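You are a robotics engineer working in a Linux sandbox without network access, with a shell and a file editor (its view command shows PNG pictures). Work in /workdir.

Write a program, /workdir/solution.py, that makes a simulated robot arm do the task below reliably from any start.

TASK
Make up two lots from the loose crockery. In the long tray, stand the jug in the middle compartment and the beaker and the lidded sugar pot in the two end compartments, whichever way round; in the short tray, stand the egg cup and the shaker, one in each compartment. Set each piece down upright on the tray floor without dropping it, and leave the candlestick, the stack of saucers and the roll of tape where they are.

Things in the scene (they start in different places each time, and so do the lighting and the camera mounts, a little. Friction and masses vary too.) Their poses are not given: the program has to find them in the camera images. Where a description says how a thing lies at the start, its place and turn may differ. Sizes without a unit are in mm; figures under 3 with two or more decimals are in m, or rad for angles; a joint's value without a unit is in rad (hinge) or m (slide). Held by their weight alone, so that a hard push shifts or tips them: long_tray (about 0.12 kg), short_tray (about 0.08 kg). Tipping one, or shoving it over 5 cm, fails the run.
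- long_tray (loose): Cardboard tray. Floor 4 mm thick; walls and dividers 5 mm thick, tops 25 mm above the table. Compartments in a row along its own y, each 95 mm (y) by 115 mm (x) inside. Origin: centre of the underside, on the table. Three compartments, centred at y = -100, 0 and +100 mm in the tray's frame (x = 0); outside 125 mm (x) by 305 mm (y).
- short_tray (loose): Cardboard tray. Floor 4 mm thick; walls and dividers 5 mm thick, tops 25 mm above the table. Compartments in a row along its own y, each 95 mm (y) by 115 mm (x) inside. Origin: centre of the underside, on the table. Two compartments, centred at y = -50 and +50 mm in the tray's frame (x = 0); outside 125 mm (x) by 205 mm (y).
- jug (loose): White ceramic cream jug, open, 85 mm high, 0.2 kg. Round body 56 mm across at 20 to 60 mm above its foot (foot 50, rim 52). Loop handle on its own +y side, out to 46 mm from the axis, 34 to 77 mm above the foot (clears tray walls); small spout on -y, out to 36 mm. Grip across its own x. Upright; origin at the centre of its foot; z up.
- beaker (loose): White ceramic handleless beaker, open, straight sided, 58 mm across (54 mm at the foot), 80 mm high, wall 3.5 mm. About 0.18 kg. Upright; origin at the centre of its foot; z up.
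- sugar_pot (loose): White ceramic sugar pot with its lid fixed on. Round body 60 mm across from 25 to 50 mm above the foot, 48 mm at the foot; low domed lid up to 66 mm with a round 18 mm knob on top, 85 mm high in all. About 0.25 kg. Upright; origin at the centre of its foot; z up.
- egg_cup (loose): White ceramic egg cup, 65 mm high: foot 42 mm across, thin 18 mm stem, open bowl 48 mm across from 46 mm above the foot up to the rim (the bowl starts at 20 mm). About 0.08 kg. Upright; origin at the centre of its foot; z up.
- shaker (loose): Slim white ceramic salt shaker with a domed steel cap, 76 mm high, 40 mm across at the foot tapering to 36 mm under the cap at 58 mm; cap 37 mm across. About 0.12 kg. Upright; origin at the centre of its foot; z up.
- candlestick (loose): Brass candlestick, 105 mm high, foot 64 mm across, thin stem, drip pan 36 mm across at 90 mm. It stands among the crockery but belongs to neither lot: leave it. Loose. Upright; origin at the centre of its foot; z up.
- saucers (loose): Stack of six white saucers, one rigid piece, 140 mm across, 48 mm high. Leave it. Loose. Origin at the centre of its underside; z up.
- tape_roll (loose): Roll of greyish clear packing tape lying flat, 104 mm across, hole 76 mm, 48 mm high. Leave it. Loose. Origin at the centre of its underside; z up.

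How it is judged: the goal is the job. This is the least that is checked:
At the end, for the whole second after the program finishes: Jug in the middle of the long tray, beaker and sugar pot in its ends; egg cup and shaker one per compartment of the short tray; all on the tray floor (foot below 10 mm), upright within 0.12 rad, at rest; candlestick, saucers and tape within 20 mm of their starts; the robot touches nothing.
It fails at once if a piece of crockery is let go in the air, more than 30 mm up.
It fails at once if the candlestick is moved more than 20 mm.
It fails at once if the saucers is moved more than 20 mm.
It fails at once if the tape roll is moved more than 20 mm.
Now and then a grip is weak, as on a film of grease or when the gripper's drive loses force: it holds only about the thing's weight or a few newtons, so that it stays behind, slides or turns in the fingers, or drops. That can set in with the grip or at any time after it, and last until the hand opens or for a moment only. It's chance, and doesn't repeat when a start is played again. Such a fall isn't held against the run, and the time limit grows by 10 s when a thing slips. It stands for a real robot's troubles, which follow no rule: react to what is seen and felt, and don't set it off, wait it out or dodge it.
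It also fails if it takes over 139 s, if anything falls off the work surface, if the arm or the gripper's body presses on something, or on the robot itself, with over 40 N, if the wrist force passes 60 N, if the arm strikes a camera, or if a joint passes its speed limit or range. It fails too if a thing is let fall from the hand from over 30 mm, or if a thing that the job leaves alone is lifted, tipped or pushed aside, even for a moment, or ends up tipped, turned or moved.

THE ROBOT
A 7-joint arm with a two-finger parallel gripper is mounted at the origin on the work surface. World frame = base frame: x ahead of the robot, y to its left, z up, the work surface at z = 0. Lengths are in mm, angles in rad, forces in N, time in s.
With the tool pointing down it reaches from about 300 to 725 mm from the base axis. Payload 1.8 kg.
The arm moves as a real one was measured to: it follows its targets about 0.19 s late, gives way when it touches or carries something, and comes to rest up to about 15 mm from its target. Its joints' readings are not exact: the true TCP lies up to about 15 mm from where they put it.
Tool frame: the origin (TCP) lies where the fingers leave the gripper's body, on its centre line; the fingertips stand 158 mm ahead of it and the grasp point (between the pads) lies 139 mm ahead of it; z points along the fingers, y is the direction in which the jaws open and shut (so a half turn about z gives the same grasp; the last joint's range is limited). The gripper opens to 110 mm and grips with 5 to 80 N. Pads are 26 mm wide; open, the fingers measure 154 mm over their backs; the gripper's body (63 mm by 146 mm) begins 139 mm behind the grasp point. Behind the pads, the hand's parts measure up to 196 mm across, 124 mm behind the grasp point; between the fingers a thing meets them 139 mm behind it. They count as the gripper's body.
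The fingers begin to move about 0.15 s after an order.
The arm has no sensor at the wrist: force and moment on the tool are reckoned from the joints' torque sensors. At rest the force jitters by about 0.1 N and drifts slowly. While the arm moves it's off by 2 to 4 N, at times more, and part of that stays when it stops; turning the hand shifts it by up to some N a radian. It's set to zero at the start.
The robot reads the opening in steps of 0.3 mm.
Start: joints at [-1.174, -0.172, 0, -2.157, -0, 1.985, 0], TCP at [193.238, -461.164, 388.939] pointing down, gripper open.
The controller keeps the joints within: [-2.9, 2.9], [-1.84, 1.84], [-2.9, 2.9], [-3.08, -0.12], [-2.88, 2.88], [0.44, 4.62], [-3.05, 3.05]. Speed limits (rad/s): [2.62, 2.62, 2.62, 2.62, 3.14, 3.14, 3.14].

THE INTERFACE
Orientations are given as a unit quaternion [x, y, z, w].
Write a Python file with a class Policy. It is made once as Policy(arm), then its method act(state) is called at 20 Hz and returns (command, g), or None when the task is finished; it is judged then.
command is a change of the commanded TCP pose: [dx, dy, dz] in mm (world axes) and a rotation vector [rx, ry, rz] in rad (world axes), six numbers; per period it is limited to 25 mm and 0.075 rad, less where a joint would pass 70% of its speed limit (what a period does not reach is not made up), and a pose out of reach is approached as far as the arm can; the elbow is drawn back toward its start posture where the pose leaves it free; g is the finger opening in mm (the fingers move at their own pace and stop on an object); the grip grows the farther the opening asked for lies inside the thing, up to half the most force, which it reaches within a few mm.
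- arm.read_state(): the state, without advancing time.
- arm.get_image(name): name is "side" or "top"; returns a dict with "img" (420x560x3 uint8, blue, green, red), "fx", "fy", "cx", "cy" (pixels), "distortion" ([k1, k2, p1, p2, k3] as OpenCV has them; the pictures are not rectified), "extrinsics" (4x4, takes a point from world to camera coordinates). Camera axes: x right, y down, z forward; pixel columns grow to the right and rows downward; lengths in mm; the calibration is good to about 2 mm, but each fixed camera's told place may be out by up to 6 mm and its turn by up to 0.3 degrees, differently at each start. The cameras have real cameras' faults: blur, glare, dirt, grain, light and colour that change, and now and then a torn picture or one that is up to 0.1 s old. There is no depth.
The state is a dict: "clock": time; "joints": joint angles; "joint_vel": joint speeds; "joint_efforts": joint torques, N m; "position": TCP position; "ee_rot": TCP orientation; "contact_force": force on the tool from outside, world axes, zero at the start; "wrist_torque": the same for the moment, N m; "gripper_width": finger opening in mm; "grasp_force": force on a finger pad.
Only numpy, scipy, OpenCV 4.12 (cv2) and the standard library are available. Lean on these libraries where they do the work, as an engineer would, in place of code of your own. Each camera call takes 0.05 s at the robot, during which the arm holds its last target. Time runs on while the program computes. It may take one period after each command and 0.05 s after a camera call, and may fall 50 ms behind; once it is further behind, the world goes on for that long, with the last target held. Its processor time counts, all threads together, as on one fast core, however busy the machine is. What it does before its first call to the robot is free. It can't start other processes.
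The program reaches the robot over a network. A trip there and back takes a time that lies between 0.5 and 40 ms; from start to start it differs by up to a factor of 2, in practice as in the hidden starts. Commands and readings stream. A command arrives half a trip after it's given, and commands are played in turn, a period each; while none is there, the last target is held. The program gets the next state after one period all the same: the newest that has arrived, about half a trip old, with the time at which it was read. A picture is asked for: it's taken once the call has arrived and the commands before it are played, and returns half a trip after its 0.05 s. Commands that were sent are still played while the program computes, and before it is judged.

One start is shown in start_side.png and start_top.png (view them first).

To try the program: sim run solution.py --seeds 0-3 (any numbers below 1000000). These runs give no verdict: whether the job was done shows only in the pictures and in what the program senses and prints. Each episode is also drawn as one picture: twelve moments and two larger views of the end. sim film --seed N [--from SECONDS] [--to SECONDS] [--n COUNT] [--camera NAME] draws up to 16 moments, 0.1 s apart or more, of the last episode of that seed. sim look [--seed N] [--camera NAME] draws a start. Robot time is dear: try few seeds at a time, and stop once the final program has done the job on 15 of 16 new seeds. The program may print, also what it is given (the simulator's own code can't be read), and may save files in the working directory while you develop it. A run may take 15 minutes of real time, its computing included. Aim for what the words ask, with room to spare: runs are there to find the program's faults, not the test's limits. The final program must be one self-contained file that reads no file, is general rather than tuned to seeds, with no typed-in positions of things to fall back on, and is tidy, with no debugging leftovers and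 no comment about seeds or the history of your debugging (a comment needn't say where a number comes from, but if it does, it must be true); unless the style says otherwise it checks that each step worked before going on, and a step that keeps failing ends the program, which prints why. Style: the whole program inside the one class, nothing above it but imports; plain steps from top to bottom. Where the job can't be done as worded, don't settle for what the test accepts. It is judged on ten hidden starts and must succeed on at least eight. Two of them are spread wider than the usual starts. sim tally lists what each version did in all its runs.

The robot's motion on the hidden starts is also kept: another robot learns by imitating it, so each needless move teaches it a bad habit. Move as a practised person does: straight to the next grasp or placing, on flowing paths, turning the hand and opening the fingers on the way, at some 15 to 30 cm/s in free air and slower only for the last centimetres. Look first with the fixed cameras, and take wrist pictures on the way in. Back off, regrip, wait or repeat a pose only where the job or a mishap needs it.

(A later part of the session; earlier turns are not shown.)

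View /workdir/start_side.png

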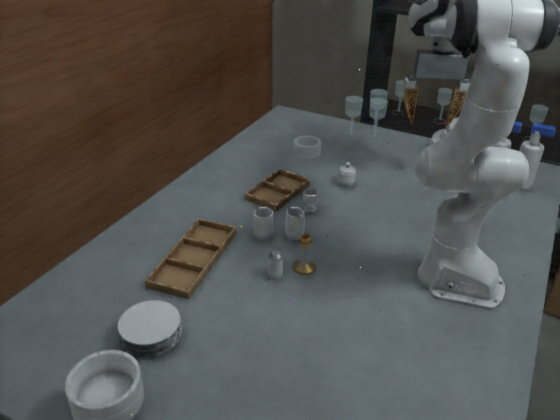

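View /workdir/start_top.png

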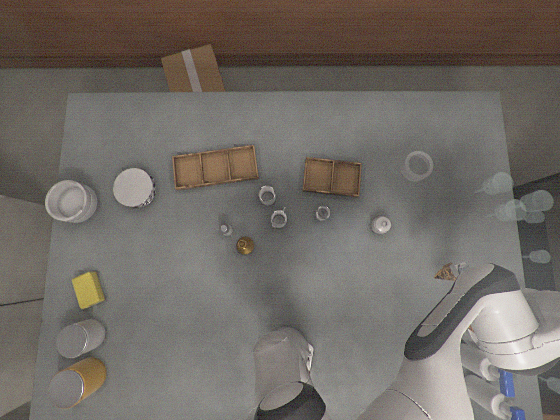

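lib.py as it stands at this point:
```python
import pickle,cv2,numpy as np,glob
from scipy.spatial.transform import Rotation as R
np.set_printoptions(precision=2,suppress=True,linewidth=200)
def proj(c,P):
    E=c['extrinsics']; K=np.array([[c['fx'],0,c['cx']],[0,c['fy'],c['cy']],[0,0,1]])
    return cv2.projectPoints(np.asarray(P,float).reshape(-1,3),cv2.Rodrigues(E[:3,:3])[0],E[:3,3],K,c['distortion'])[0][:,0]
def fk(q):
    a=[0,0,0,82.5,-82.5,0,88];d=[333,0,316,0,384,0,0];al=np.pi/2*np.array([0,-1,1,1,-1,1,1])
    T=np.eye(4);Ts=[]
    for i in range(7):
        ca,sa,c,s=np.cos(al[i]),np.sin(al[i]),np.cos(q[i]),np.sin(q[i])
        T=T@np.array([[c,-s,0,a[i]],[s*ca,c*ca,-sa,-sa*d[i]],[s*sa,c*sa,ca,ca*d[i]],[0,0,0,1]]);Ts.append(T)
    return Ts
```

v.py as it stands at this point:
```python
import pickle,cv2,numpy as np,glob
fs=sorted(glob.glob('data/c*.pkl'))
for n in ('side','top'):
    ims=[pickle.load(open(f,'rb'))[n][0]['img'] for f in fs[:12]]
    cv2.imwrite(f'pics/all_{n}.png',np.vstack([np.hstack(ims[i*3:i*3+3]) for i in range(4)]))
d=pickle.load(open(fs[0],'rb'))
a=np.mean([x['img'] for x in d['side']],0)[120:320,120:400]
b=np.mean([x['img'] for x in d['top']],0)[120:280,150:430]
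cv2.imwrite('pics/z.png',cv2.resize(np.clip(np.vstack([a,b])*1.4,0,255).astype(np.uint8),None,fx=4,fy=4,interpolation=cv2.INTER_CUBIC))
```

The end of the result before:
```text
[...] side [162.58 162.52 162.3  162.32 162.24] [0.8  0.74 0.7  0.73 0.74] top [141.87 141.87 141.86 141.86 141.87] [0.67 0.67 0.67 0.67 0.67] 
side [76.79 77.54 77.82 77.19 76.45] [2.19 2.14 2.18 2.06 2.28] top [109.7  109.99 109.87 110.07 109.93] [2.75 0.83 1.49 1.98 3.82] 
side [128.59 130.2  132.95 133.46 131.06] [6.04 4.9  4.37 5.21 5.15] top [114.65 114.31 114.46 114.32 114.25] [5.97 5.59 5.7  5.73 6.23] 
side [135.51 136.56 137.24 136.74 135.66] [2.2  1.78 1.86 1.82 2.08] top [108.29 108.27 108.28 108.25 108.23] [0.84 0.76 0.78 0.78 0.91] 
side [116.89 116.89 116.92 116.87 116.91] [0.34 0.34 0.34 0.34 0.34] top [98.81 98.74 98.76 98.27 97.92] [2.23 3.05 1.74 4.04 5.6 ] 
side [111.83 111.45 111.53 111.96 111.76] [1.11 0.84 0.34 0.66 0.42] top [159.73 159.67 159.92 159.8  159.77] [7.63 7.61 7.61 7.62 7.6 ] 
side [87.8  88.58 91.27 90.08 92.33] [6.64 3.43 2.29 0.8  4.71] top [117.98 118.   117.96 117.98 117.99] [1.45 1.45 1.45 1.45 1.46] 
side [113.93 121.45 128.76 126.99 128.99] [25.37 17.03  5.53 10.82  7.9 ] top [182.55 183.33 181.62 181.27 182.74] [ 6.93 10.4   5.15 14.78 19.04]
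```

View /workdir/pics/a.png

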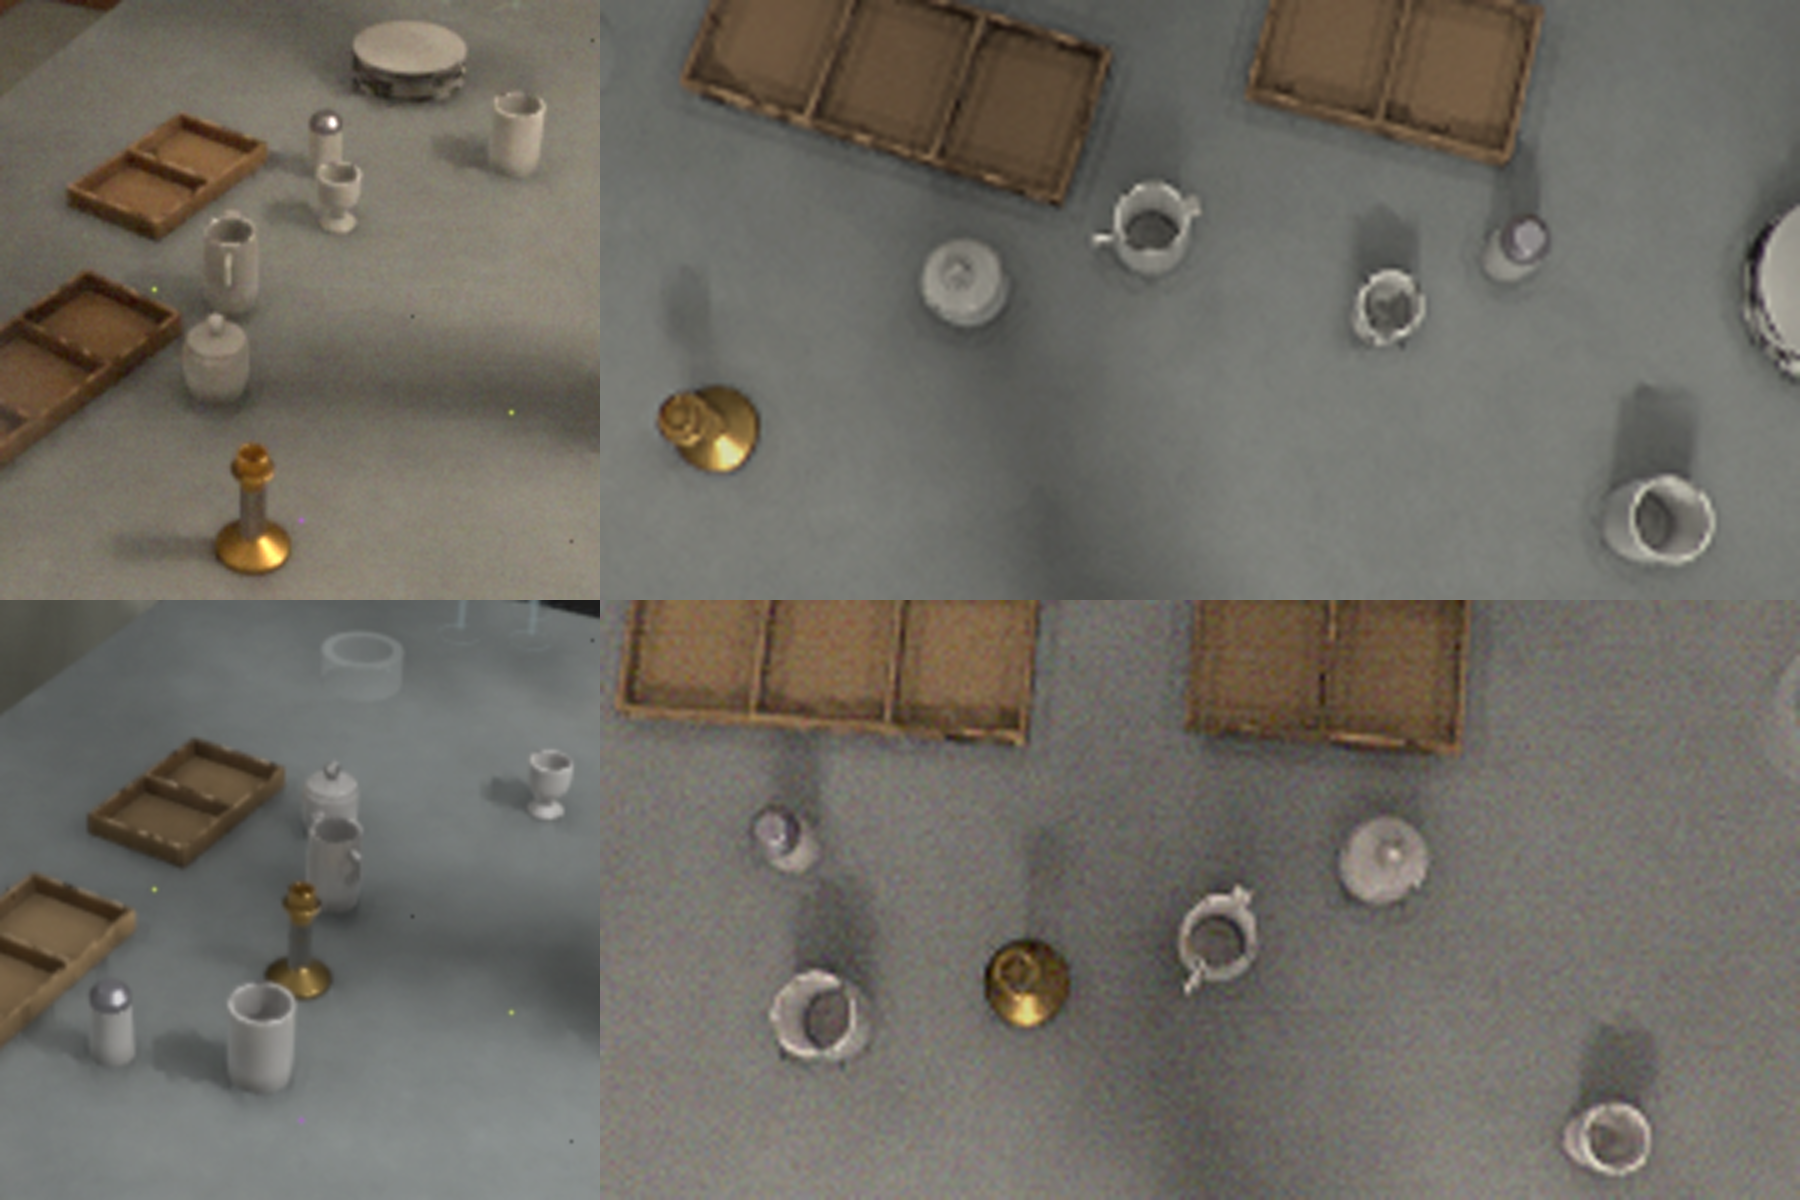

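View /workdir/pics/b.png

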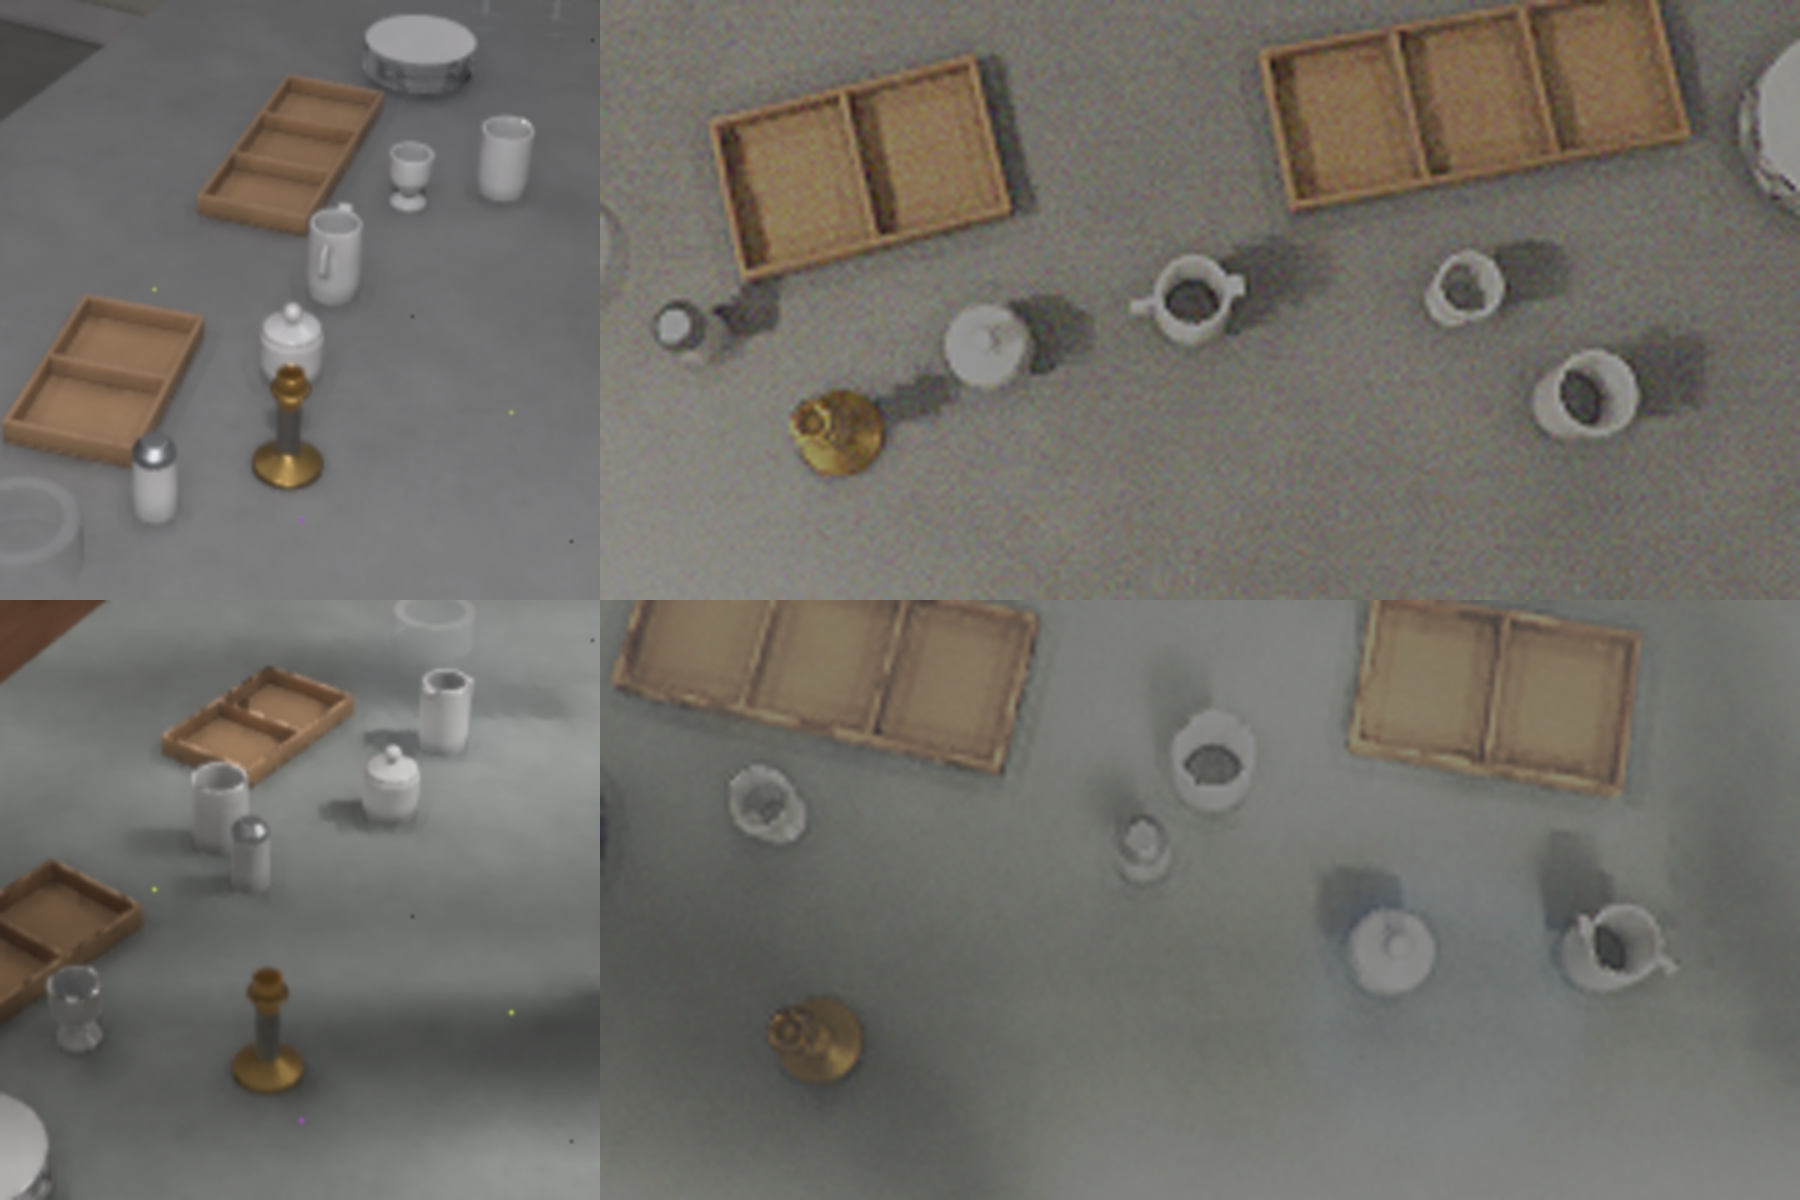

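```bash
cd /workdir; cat > vis.py <<'E'
import itertools
import cv2
import numpy as np
from scipy import ndimage, optimize
from scipy.spatial.transform import Rotation


class Vis:
    CAMERAS = ("top", "side")
    PROFILES = {
        "jug": [[(25, 0), (28, 20), (28, 60), (26, 85)]],
        "beaker": [[(27, 0), (29, 15), (29, 80)]],
        "sugar_pot": [[(24, 0), (30, 25), (30, 50), (26, 58), (10, 66)], [(5, 68), (9, 73), (9, 79), (5, 84)]],
        "egg_cup": [[(21, 0), (21, 3), (9, 10)], [(9, 10), (9, 20)], [(10, 20), (20, 32), (24, 46), (24, 65)]],
        "shaker": [[(20, 0), (18, 58)], [(18.5, 58), (18.5, 66), (13, 73), (4, 76)]],
        "candlestick": [[(32, 0), (32, 4), (10, 14)], [(9, 14), (9, 80)], [(10, 80), (18, 90), (12, 105)]],
        "saucers": [[(66, 4), (70, 48)]],
        "tape_roll": [[(52, 0), (52, 48)]],
    }
    MOUTHS = {"jug": 22.5, "beaker": 25.5, "egg_cup": 21, "tape_roll": 38}
    TRAYS = {"long_tray": (-100, 0, 100), "short_tray": (-50, 50)}

    def project(self, cam, points):
        p = points @ cam["extrinsics"][:3, :3].T + cam["extrinsics"][:3, 3]
        x, y = p[..., 0] / p[..., 2], p[..., 1] / p[..., 2]
        k1, k2, p1, p2, k3 = cam["distortion"]
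        r2 = x * x + y * y
        k = 1 + r2 * (k1 + r2 * (k2 + r2 * k3))
        return np.stack([cam["fx"] * (x * k + 2 * p1 * x * y + p2 * (r2 + 2 * x * x)) + cam["cx"],
                         cam["fy"] * (y * k + 2 * p2 * x * y + p1 * (r2 + 2 * y * y)) + cam["cy"]], -1)

    def lathe(self, profile):
        a = np.linspace(0, 2 * np.pi, 24, endpoint=False)
        return np.vstack([np.c_[r * np.cos(a), r * np.sin(a), np.full(24, z)] for r, z in profile])

    def box(self, xs, ys, zs):
        return np.array(list(itertools.product(xs, ys, zs)), float)

    def model(self, name):
        """parts: (vertices, polarity, solid)"""
        if name in self.TRAYS:
            half = self.TRAYS[name][-1] + 52.5
            return [(self.box((-62.5, 62.5), (-half, half), (0, 25)), 1, True)]
        prof = self.PROFILES[name]
        parts = [(self.lathe(p), 1, True) for p in prof]
        if name == "shaker":
            parts[1] = (parts[1][0], -1, True)
        if name in self.MOUTHS:
            r, z = prof[-1][-1]
            parts += [(self.lathe([(self.MOUTHS[name] - 1, z)]), -1, False), (self.lathe([(r + .5, z)]), 1, False)]
        if name == "saucers":
            parts += [(self.lathe([(70, 48)]), 1, False)]
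        return parts

    def outline(self, cam, parts, rot, pos, step=1.5):
        eye = -cam["extrinsics"][:3, :3].T @ cam["extrinsics"][:3, 3]
        world = [(v @ rot.T + pos, sign, solid) for v, sign, solid in parts]
        world.sort(key=lambda w: np.linalg.norm(w[0].mean(0) - eye))
        points, normals, screens = [], [], []
        for vertices, sign, solid in world:
            hull = cv2.convexHull(self.project(cam, vertices).astype(np.float32))[:, 0]
            edge = np.roll(hull, -1, 0) - hull
            length = np.hypot(*edge.T) + 1e-9
            inward = np.c_[-edge[:, 1], edge[:, 0]] / length[:, None]
            end = np.cumsum(length)
            s = np.arange(step / 2, end[-1], step)
            i = np.searchsorted(end, s)
            uv = hull[i] + edge[i] * (1 - (end[i] - s) / length[i])[:, None]
            seen = np.ones(len(uv), bool)
            if solid:
                for n, d in screens:
                    seen &= (uv @ n.T - d).min(1) < -0.5
                screens.append((inward, (inward * hull).sum(1)))
            points.append(uv[seen])
            normals.append(sign * inward[i][seen])
        return np.vstack(points).astype(np.float32), np.vstack(normals).astype(np.float32)

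    def edges(self, image, floor, blur=0.6):
        image = cv2.GaussianBlur(image, (0, 0), blur)
        gx, gy = cv2.Scharr(image, -1, 1, 0) / 32, cv2.Scharr(image, -1, 0, 1) / 32
        power = gx * gx + gy * gy
        norm = np.sqrt(0.5 * power + cv2.GaussianBlur(power, (0, 0), 2) + floor ** 2)
        return cv2.merge([gx / norm, gy / norm])

    def look(self, frames):
        cam = dict(frames[0])
        img = np.median([f["img"] for f in frames], 0).astype(np.float32) + 8
        grey = np.log(img.mean(2))
        cam["orange"] = np.log(img[..., 2] / img[..., 0])
        cam["grey"] = grey
        cam["grey_edges"] = self.edges(grey, 0.025)
        cam["orange_edges"] = self.edges(cam["orange"], 0.03, 0.8)
        return cam

    def match(self, field, uv, normals, shifts, flip=0.5):
        at = uv[None] + shifts[:, None].astype(np.float32)
        g = cv2.remap(field, at, None, cv2.INTER_LINEAR)
        across = g[..., 0] * normals[:, 0] + g[..., 1] * normals[:, 1]
        along = g[..., 0] * normals[:, 1] - g[..., 1] * normals[:, 0]
        return (np.maximum(across, -flip * across) - 0.7 * np.abs(along)).mean(1)

    def turn(self, yaw):
        c, s = np.cos(yaw), np.sin(yaw)
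        return np.array([[c, -s, 0], [s, c, 0], [0, 0, 1]])

    def score(self, cam, name, pose, offsets, step=1.5):
        pos = np.array([pose[0], pose[1], 0.0])
        uv, normals = self.outline(cam, self.models[name], self.turn(pose[2]), pos, step)
        mid = pos + [0, 0, self.heights[name] * 0.6]
        shifts = self.project(cam, mid + np.c_[offsets, np.zeros(len(offsets))]) - self.project(cam, mid)
        if name in self.TRAYS or name == "candlestick":
            return self.match(cam["orange_edges"], uv, normals, shifts, 0)
        return self.match(cam["grey_edges"], uv, normals, shifts)

    def grid(self, radius, step):
        a = np.arange(-radius, radius + step / 2, step)
        return np.stack(np.meshgrid(a, a, indexing="ij"), -1).reshape(-1, 2)

    def refine(self, cam, name, pose, radius, turn=0.0):
        pose = np.array(pose, float)
        for r, step, t in ((radius, 2, turn), (2, 0.5, turn / 4)):
            offsets = self.grid(r, step)
            yaws = pose[2] + (np.linspace(-t, t, 7) if t else np.zeros(1))
            s = np.array([self.score(cam, name, (pose[0], pose[1], yaw), offsets) for yaw in yaws])
            i, j = np.unravel_index(s.argmax(), s.shape)
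            pose = np.r_[pose[:2] + offsets[j], yaws[i]]
        return pose, s.max()

    def __init__(self):
        self.models = {n: self.model(n) for n in (*self.PROFILES, *self.TRAYS)}
        self.heights = {n: max(p[0][:, 2].max() for p in m) for n, m in self.models.items()}

    def find_trays(self, cams):
        xs, ys = np.arange(200, 850, 5.0), np.arange(-600, 600, 5.0)
        plane = np.stack(np.meshgrid(xs, ys, [15.0], indexing="ij"), -1)[:, :, 0]
        top = cams["top"]
        orange = cv2.remap(top["orange"], self.project(top, plane).astype(np.float32), None, cv2.INTER_LINEAR)
        orange -= np.median(orange)
        orange = np.clip(orange / (0.6 * np.percentile(orange, 96)), 0, 1).astype(np.float32)
        k = self.grid(190, 5)
        out = {}
        for name, cells in self.TRAYS.items():
            best = (-np.inf,)
            for yaw in np.arange(-np.pi / 2, np.pi / 2, 0.07):
                local = np.abs(k @ self.turn(yaw)[:2, :2])
                d = np.maximum(local[:, 0] - 62.5, local[:, 1] - cells[-1] - 52.5)
                kernel = (d < 0) / (d < 0).sum() - 0.5 * ((d > 3) & (d < 18)) / ((d > 3) & (d < 18)).sum()
                _, s, _, (j, i) = cv2.minMaxLoc(cv2.filter2D(orange, -1, kernel.reshape(77, 77), borderType=cv2.BORDER_CONSTANT))
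                best = max(best, (s, xs[i], ys[j], yaw))
            p, s = self.refine(top, name, best[1:], 8, 0.06)
            q, t = self.refine(cams["side"], name, p, 30, 0.03)
            out[name] = dict(top=p, side=q, s=(best[0], s, t))
            local = np.abs((plane[..., :2] - p[:2]) @ self.turn(p[2])[:2, :2])
            orange[(local[..., 0] < 67) & (local[..., 1] < cells[-1] + 57)] = 0
        return out

    def find_things(self, cams, skew):
        offsets = self.grid(48, 4)
        tiles = [(x, y) for x in np.arange(300, 701, 100) for y in np.arange(-600, 601, 100)]
        peaks = {}
        for name in self.PROFILES:
            maps = {}
            for c, shift in (("top", (0, 0)), ("side", skew)):
                s = np.array([self.score(cams[c], name, (x + shift[0], y + shift[1], 0), offsets, 2.5 if name not in ('saucers','tape_roll') else 4)
                              if np.hypot(x, y) < 830 else np.zeros(625) for x, y in tiles])
                maps[c] = s.reshape(5, 13, 25, 25).transpose(0, 2, 1, 3).reshape(125, 325)
            total = maps["top"] + ndimage.maximum_filter(maps["side"], 3)
            i, j = np.nonzero(total == ndimage.maximum_filter(total, 11))
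            order = np.argsort(-total[i, j])[:6]
            peaks[name] = []
            for o in order:
                xy = np.array([252 + 4 * i[o], -648 + 4 * j[o], 0.])
                p, s = self.refine(cams["top"], name, xy, 2)
                q, t = self.refine(cams["side"], name, p + np.r_[skew, 0], 6)
                peaks[name].append(dict(top=p, side=q, s=(s, t)))
            peaks[name].sort(key=lambda d: -sum(d["s"]))
        return peaks
E
cat > t1.py <<'E'
from lib import *
from vis import Vis
import time,sys
cv2.setNumThreads(1)
V=Vis(); rows=[]
for f in sorted(glob.glob('data/c*.pkl')):
    d=pickle.load(open(f,'rb')); t0=time.process_time()
    cams={c:V.look(d[c][:3]) for c in V.CAMERAS}
    tr=V.find_trays(cams); t1=time.process_time()
    sk=[v['side']-v['top'] for v in tr.values()]
    pk=V.find_things(cams,np.mean(sk,0)[:2]); t2=time.process_time()
    print(f,'%.2f %.2f'%(t1-t0,t2-t1))
    for n,v in tr.items(): print('  ',n,v['top'],v['side']-v['top'],np.array(v['s']))
    for n,v in pk.items(): print('   %-12s'%n,v[0]['top'][:2],(v[0]['side']-v[0]['top'])[:2],np.array(v[0]['s']),'| 2nd',v[1]['top'][:2],np.array(v[1]['s']))
E
python3 t1.py
```

```text
data/c00.pkl 0.30 1.17
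   long_tray [715.    47.    -0.25] [-16.    11.5    0.01] [0.93 0.99 0.86]
   short_tray [ 660.5  -270.      0.11] [-15.    16.     0.01] [0.95 0.98 0.91]
   jug          [542.5  41. ] [-12.     8.25] [0.55 0.56] | 2nd [442.  307.5] [0.41 0.52]
   beaker       [443.  305.5] [-11.5    5.75] [0.6  0.58] | 2nd [542.  40.] [0.46 0.44]
   sugar_pot    [355.5 389.5] [-12.     5.75] [0.46 0.47] | 2nd [548.5  42.5] [0.5  0.37]
   egg_cup      [433.  -80.5] [-10.     7.75] [0.64 0.63] | 2nd [355.5 389. ] [0.56 0.35]
   shaker       [432.5 -79.5] [-9.    5.75] [0.64 0.38] | 2nd [531. -58.] [0.39 0.57]
   candlestick  [ 371.5 -268.5] [-10.5   11.75] [0.67 0.62] | 2nd [ 620.5 -201.5] [0.21 0.11]
   saucers      [602. 469.] [-14.     5.75] [0.81 0.81] | 2nd [ 631. -176.] [0.31 0.2 ]
   tape_roll    [ 572. -457.] [-11.    20.75] [0.58 0.46] | 2nd [623. 468.] [0.28 0.26]
data/c01.pkl 0.30 1.08
   long_tray [ 627.   -245.5     0.22] [ 0. -7. -0.] [0.94 0.98 0.88]
   short_tray [699.5  123.5   -0.05] [-1. -8.  0.] [0.94 0.99 0.93]
   jug          [497. 171.] [ 2. -8.] [0.6  0.57] | 2nd [416. 401.] [0.54 0.54]
   beaker       [416. 400.] [ 2.5 -8.5] [0.62 0.67] | 2nd [498.5 172. ] [0.51 0.48]
   sugar_pot    [ 449.  -402.5] [  1.5 -13. ] [0.78 0.76] | 2nd [501.5 174.5] [0.54 0.42]
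   egg_cup      [ 492. -199.] [  0.5 -10. ] [0.66 0.62] | 2nd [ 448. -403.] [0.49 0.28]
   shaker       [485.5 -24.5] [-0.5 -7.5] [0.5  0.68] | 2nd [ 492. -199.] [0.65 0.46]
   candlestick  [386.5 195. ] [ 3. -8.] [0.69 0.58] | 2nd [669.5 200. ] [0.23 0.15]
   saucers      [627.5 495.5] [ 0.5 -8.5] [0.8  0.87] | 2nd [ 580.  -477.5] [0.33 0.37]
   tape_roll    [ 568.5 -494. ] [ 0.5 -6.5] [0.78 0.72] | 2nd [ 597.  -158.5] [0.26 0.34]
data/c02.pkl 0.32 1.23
   long_tray [ 507.5  -158.      0.04] [ 2. -6. -0.] [0.97 0.98 0.84]
   short_tray [677.5  158.    -0.17] [ 2.5 -2.5  0. ] [0.95 0.95 0.91]
   jug          [332.5 345. ] [ 0.25 -0.25] [0.49 0.44] | 2nd [ 335.  -315.5] [0.46 0.36]
   beaker       [ 336.5 -317. ] [  2.75 -12.25] [0.56 0.45] | 2nd [332. 344.] [0.41 0.37]
   sugar_pot    [459.5 194. ] [ 7.25 -9.25] [0.46 0.44] | 2nd [ 338. -325.] [0.43 0.33]
   egg_cup      [ 447.  -388.5] [  4.75 -12.25] [0.52 0.44] | 2nd [461. 197.] [0.56 0.22]
   shaker       [ 337.  -312.5] [ 10.25 -10.25] [0.58 0.4 ] | 2nd [ 447.  -386.5] [0.63 0.32]
   candlestick  [377.  -74.5] [ 2.25 -5.25] [0.73 0.59] | 2nd [465.  201.5] [0.38 0.06]
   saucers      [551. 516.] [1.75 1.25] [0.79 0.7 ] | 2nd [ 512.5 -191.5] [0.22 0.19]
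   tape_roll    [ 546. -490.] [  2.25 -11.75] [0.44 0.39] | 2nd [488. -74.] [0.28 0.3 ]
data/c03.pkl 0.31 1.13
   long_tray [569.5   93.    -0.21] [2.5 7.  0. ] [0.94 0.94 0.86]
   short_tray [706.5  -94.5   -0.23] [2.5 7.5 0. ] [0.93 0.92 0.92]
   jug          [ 525.  -152.5] [2.   6.75] [0.59 0.68] | 2nd [ 347. -361.] [0.61 0.63]
   beaker       [ 346. -362.] [6.   8.75] [0.7  0.66] | 2nd [ 525.  -151.5] [0.51 0.63]
   sugar_pot    [354. 279.] [4.5  1.75] [0.52 0.67] | 2nd [ 348. -371.] [0.51 0.5 ]
   egg_cup      [428. 109.] [4.   4.25] [0.67 0.61] | 2nd [354.5 279.5] [0.56 0.3 ]
   shaker       [428. 109.] [4.   3.75] [0.67 0.45] | 2nd [ 391.  -184.5] [0.46 0.61]
   candlestick  [448. 212.] [3.   5.75] [0.65 0.62] | 2nd [692. -11.] [0.25 0.14]
   saucers      [ 552.5 -468. ] [ 5.5  10.75] [0.87 0.82] | 2nd [536.  15.] [0.19 0.21]
   tape_roll    [607.5 503.5] [1.5  4.25] [0.32 0.55] | 2nd [ 572.5 -469. ] [0.29 0.34]
data/c04.pkl 0.29 1.11
   long_tray [ 607.5  -210.5    -0.11] [2.5  5.   0.01] [0.94 0.99 0.82]
   short_tray [686.   166.    -0.23] [1.  3.5 0. ] [0.96 0.98 0.94]
   jug          [478. -57.] [2.25 1.75] [0.6  0.67] | 2nd [ 474. -261.] [0.58 0.61]
   beaker       [ 474. -262.] [3.75 3.25] [0.69 0.63] | 2nd [479. -56.] [0.5  0.59]
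   sugar_pot    [401.5 304. ] [ 4.75 -1.75] [0.51 0.73] | 2nd [ 479.5 -269. ] [0.55 0.56]
   egg_cup      [470.5 174.5] [ 3.25 -0.25] [0.64 0.64] | 2nd [402.5 306. ] [0.56 0.36]
   shaker       [405.5 209. ] [ 1.25 -0.25] [0.46 0.6 ] | 2nd [471. 175.] [0.61 0.45]
   candlestick  [ 374. -330.] [2.75 3.25] [0.68 0.58] | 2nd [589.  -85.5] [0.21 0.17]
   saucers      [ 533.5 -477. ] [5.75 3.75] [0.88 0.68] | 2nd [ 587. -264.] [0.2  0.22]
   tape_roll    [580. 523.] [-0.25  3.25] [0.48 0.51] | 2nd [ 523.5 -494.5] [0.27 0.28]
data/c05.pkl 0.29 1.09
   long_tray [611.   223.    -0.22] [-0.5  10.5   0.01] [0.96 0.98 0.83]
   short_tray [ 659.5  -152.5    -0.17] [ 1.   14.5   0.01] [0.96 0.97 0.82]
   jug          [445.5 147. ] [7.75 6.5 ] [0.65 0.24] | 2nd [ 324.  -355.5] [0.53 0.36]
   beaker       [ 325.  -354.5] [ 4.75 12.5 ] [0.62 0.41] | 2nd [445.  146.5] [0.62 0.23]
   sugar_pot    [447.5 149. ] [4.25 5.5 ] [0.75 0.67] | 2nd [502.  18.] [0.51 0.22]
   egg_cup      [ 457. -156.] [3.75 9.5 ] [0.5  0.35] | 2nd [446.  151.5] [0.51 0.3 ]
   shaker       [ 455.  -155.5] [7.75 7.  ] [0.55 0.3 ] | 2nd [495.   18.5] [0.63 0.2 ]
   candlestick  [328.5 321.5] [0.75 8.5 ] [0.67 0.62] | 2nd [640.  -74.5] [0.2  0.17]
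   saucers      [ 505.5 -493. ] [ 4.25 18.  ] [0.78 0.71] | 2nd [582.  502.5] [0.22 0.28]
   tape_roll    [601.5 493.5] [-2.25 11.  ] [0.68 0.63] | 2nd [ 525. -492.] [0.29 0.3 ]
data/c06.pkl 0.29 1.12
   long_tray [645.5  240.5   -0.06] [ 6.   -1.5  -0.01] [0.93 0.93 0.94]
   short_tray [ 640.5  -133.     -0.09] [ 3.5  -2.5  -0.01] [0.94 0.88 0.92]
   jug          [366.5 226.5] [3.75 3.  ] [0.47 0.45] | 2nd [423.  -49.5] [0.54 0.33]
   beaker       [367.5 225. ] [ 5.75 -0.5 ] [0.54 0.57] | 2nd [425. -50.] [0.5  0.31]
   sugar_pot    [ 485.5 -169.5] [ 2.75 -1.  ] [0.69 0.37] | 2nd [368.5 231. ] [0.52 0.33]
   egg_cup      [ 290. -322.] [ 3.25 -5.5 ] [0.59 0.37] | 2nd [ 484.  -171.5] [0.41 0.24]
   shaker       [364. 221.] [ 2.25 -7.5 ] [0.56 0.43] | 2nd [496.5 263.5] [0.52 0.46]
   candlestick  [395.5  87.5] [ 5.75 -0.5 ] [0.65 0.49] | 2nd [611.5 -56. ] [0.19 0.16]
   saucers      [520.  536.5] [7.75 1.5 ] [0.81 0.78] | 2nd [ 609.5 -489. ] [0.28 0.33]
   tape_roll    [ 600. -507.] [ 1.75 -3.  ] [0.71 0.68] | 2nd [540.  539.5] [0.3  0.25]
data/c07.pkl 0.28 1.11
   long_tray [ 675.   -165.     -0.14] [5.   5.5  0.01] [0.93 0.98 0.91]
   short_tray [628.   236.5    0.16] [5. 4. 0.] [0.94 0.96 0.89]
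   jug          [ 476.  -286.5] [5.5  3.25] [0.56 0.43] | 2nd [505.5 -93.5] [0.47 0.39]
   beaker       [504.5 -91. ] [7.5  1.75] [0.61 0.46] | 2nd [ 475. -287.] [0.44 0.37]
   sugar_pot    [400.5 132. ] [ 7.   -3.25] [0.53 0.4 ] | 2nd [512.5 -94. ] [0.51 0.27]
   egg_cup      [538.  95.] [8.   2.25] [0.46 0.29] | 2nd [401.  129.5] [0.52 0.23]
   shaker       [318. 369.] [6.5  2.75] [0.6  0.48] | 2nd [538.  96.] [0.58 0.3 ]
   candlestick  [426.5 -45.5] [6.   4.75] [0.73 0.58] | 2nd [512.  -93.5] [0.26 0.12]
   saucers      [ 553.5 -449.5] [8.   4.75] [0.85 0.7 ] | 2nd [607.5 248. ] [0.25 0.26]
   tape_roll    [529. 507.] [4.5  8.25] [0.45 0.35] | 2nd [ 542.5 -465.5] [0.28 0.27]
data/c08.pkl 0.29 1.13
   long_tray [619.5  183.     0.14] [-4.   -6.    0.01] [0.94 0.98 0.94]
   short_tray [ 522.   -259.5    -0.07] [-2.5 -7.   0. ] [0.96 0.97 0.81]
   jug          [340.  398.5] [-5.25 -5.5 ] [0.58 0.4 ] | 2nd [463.  61.] [0.62 0.16]
   beaker       [340.5 400. ] [-4.25 -8.  ] [0.61 0.55] | 2nd [462.  61.] [0.66 0.13]
   sugar_pot    [465.  61.] [  0.75 -12.  ] [0.7  0.58] | 2nd [339. 398.] [0.4  0.25]
   egg_cup      [397.  221.5] [-2.25 -9.  ] [0.59 0.41] | 2nd [337.  382.5] [0.44 0.27]
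   shaker       [396.  220.5] [ -0.25 -10.5 ] [0.65 0.42] | 2nd [338.5 395. ] [0.6 0.3]
   candlestick  [382.5 -58.5] [-4.25 -7.  ] [0.75 0.6 ] | 2nd [568. 301.] [0.19 0.15]
   saucers      [ 610.  -496.5] [-2.75 -9.  ] [0.82 0.7 ] | 2nd [588.5 507. ] [0.26 0.2 ]
   tape_roll    [607.5 504. ] [-4.75 -3.5 ] [0.77 0.71] | 2nd [ 601.  -514.5] [0.28 0.32]
data/c09.pkl 0.28 1.08
   long_tray [ 606.5  -241.5     0.13] [-11.5   26.5    0.02] [0.91 0.91 0.85]
   short_tray [572.5  222.5    0.21] [-12.  17.  -0.] [0.92 0.92 0.83]
   jug          [ 372.5 -295. ] [-8.75 29.75] [0.54 0.63] | 2nd [455.5 -20.5] [0.52 0.57]
   beaker       [ 372. -295.] [-6.25 23.75] [0.65 0.66] | 2nd [454.5 -20. ] [0.45 0.45]
   sugar_pot    [430.5 129.5] [-11.75  16.25] [0.63 0.51] | 2nd [ 374. -300.] [0.45 0.51]
   egg_cup      [ 453.  -216.5] [-7.25 22.25] [0.63 0.64] | 2nd [447.5 -19. ] [0.51 0.3 ]
   shaker       [ 370.  -289.5] [-4.75 22.75] [0.68 0.4 ] | 2nd [451. 344.] [0.46 0.6 ]
   candlestick  [375. 242.] [-9.25 14.25] [0.63 0.54] | 2nd [526. 291.] [0.25 0.08]
   saucers      [ 566. -512.] [-9.25 29.75] [0.87 0.79] | 2nd [ 596.  -169.5] [0.22 0.2 ]
   tape_roll    [515. 452.] [-12.75  14.25] [0.44 0.52] | 2nd [ 586. -513.] [0.27 0.32]
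data/c10.pkl 0.28 1.12
   long_tray [660.   229.    -0.19] [-6.   13.5   0.01] [0.96 0.98 0.83]
   short_tray [ 649.5  -175.5     0.16] [-4.5  17.5   0.01] [0.97 0.97 0.9 ]
   jug          [515.5 166. ] [-6.75 13.5 ] [0.56 0.56] | 2nd [ 499.  -125.5] [0.57 0.45]
   beaker       [517. 167.] [-5.75  9.5 ] [0.61 0.64] | 2nd [ 499. -124.] [0.45 0.41]
   sugar_pot    [ 366.5 -359.5] [ 0.25 10.  ] [0.72 0.76] | 2nd [521. 170.] [0.61 0.46]
   egg_cup      [365.5 216.5] [-2.25  8.5 ] [0.56 0.6 ] | 2nd [ 367. -360.] [0.5  0.26]
   shaker       [478.  -50.5] [-3.75 14.5 ] [0.49 0.64] | 2nd [365.5 216.5] [0.57 0.5 ]
   candlestick  [382. 306.] [-3.25 10.5 ] [0.68 0.63] | 2nd [ 606.5 -110. ] [0.21 0.11]
   saucers      [ 558.5 -483. ] [-2.75 20.5 ] [0.87 0.71] | 2nd [ 645. -157.] [0.23 0.22]
   tape_roll    [504. 470.] [-5.75 11.  ] [0.48 0.41] | 2nd [ 578.  -484.5] [0.28 0.3 ]
data/c11.pkl 0.29 1.14
   long_tray [642.   270.    -0.24] [13.5 -0.5  0. ] [0.94 0.95 0.88]
   short_tray [ 604.5  -239.     -0.18] [13.5  -0.5  -0.01] [0.96 0.94 0.81]
   jug          [ 404.  -307.5] [16.  -3.5] [0.56 0.47] | 2nd [ 402.  -148.5] [0.57 0.25]
   beaker       [ 405.  -308.5] [17.  -8.5] [0.46 0.47] | 2nd [545.  -24.5] [0.53 0.34]
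   sugar_pot    [ 403.5 -150.5] [17.  -7.5] [0.64 0.49] | 2nd [ 407.5 -314.5] [0.4 0.4]
   egg_cup      [516.  303.5] [15.5 -1.5] [0.55 0.37] | 2nd [ 398.5 -148. ] [0.41 0.29]
   shaker       [484.5  27.5] [12.5 -2.5] [0.5  0.44] | 2nd [512.5 304.5] [0.51 0.33]
   candlestick  [346.5 267. ] [14.  -1.5] [0.62 0.59] | 2nd [ 408.  -155.5] [0.34 0.02]
   saucers      [501. 505.] [13.5 -2. ] [0.81 0.79] | 2nd [ 485.5 -542. ] [0.16 0.32]
   tape_roll    [ 505. -534.] [13.5  1. ] [0.51 0.58] | 2nd [521. 508.] [0.28 0.24]
```

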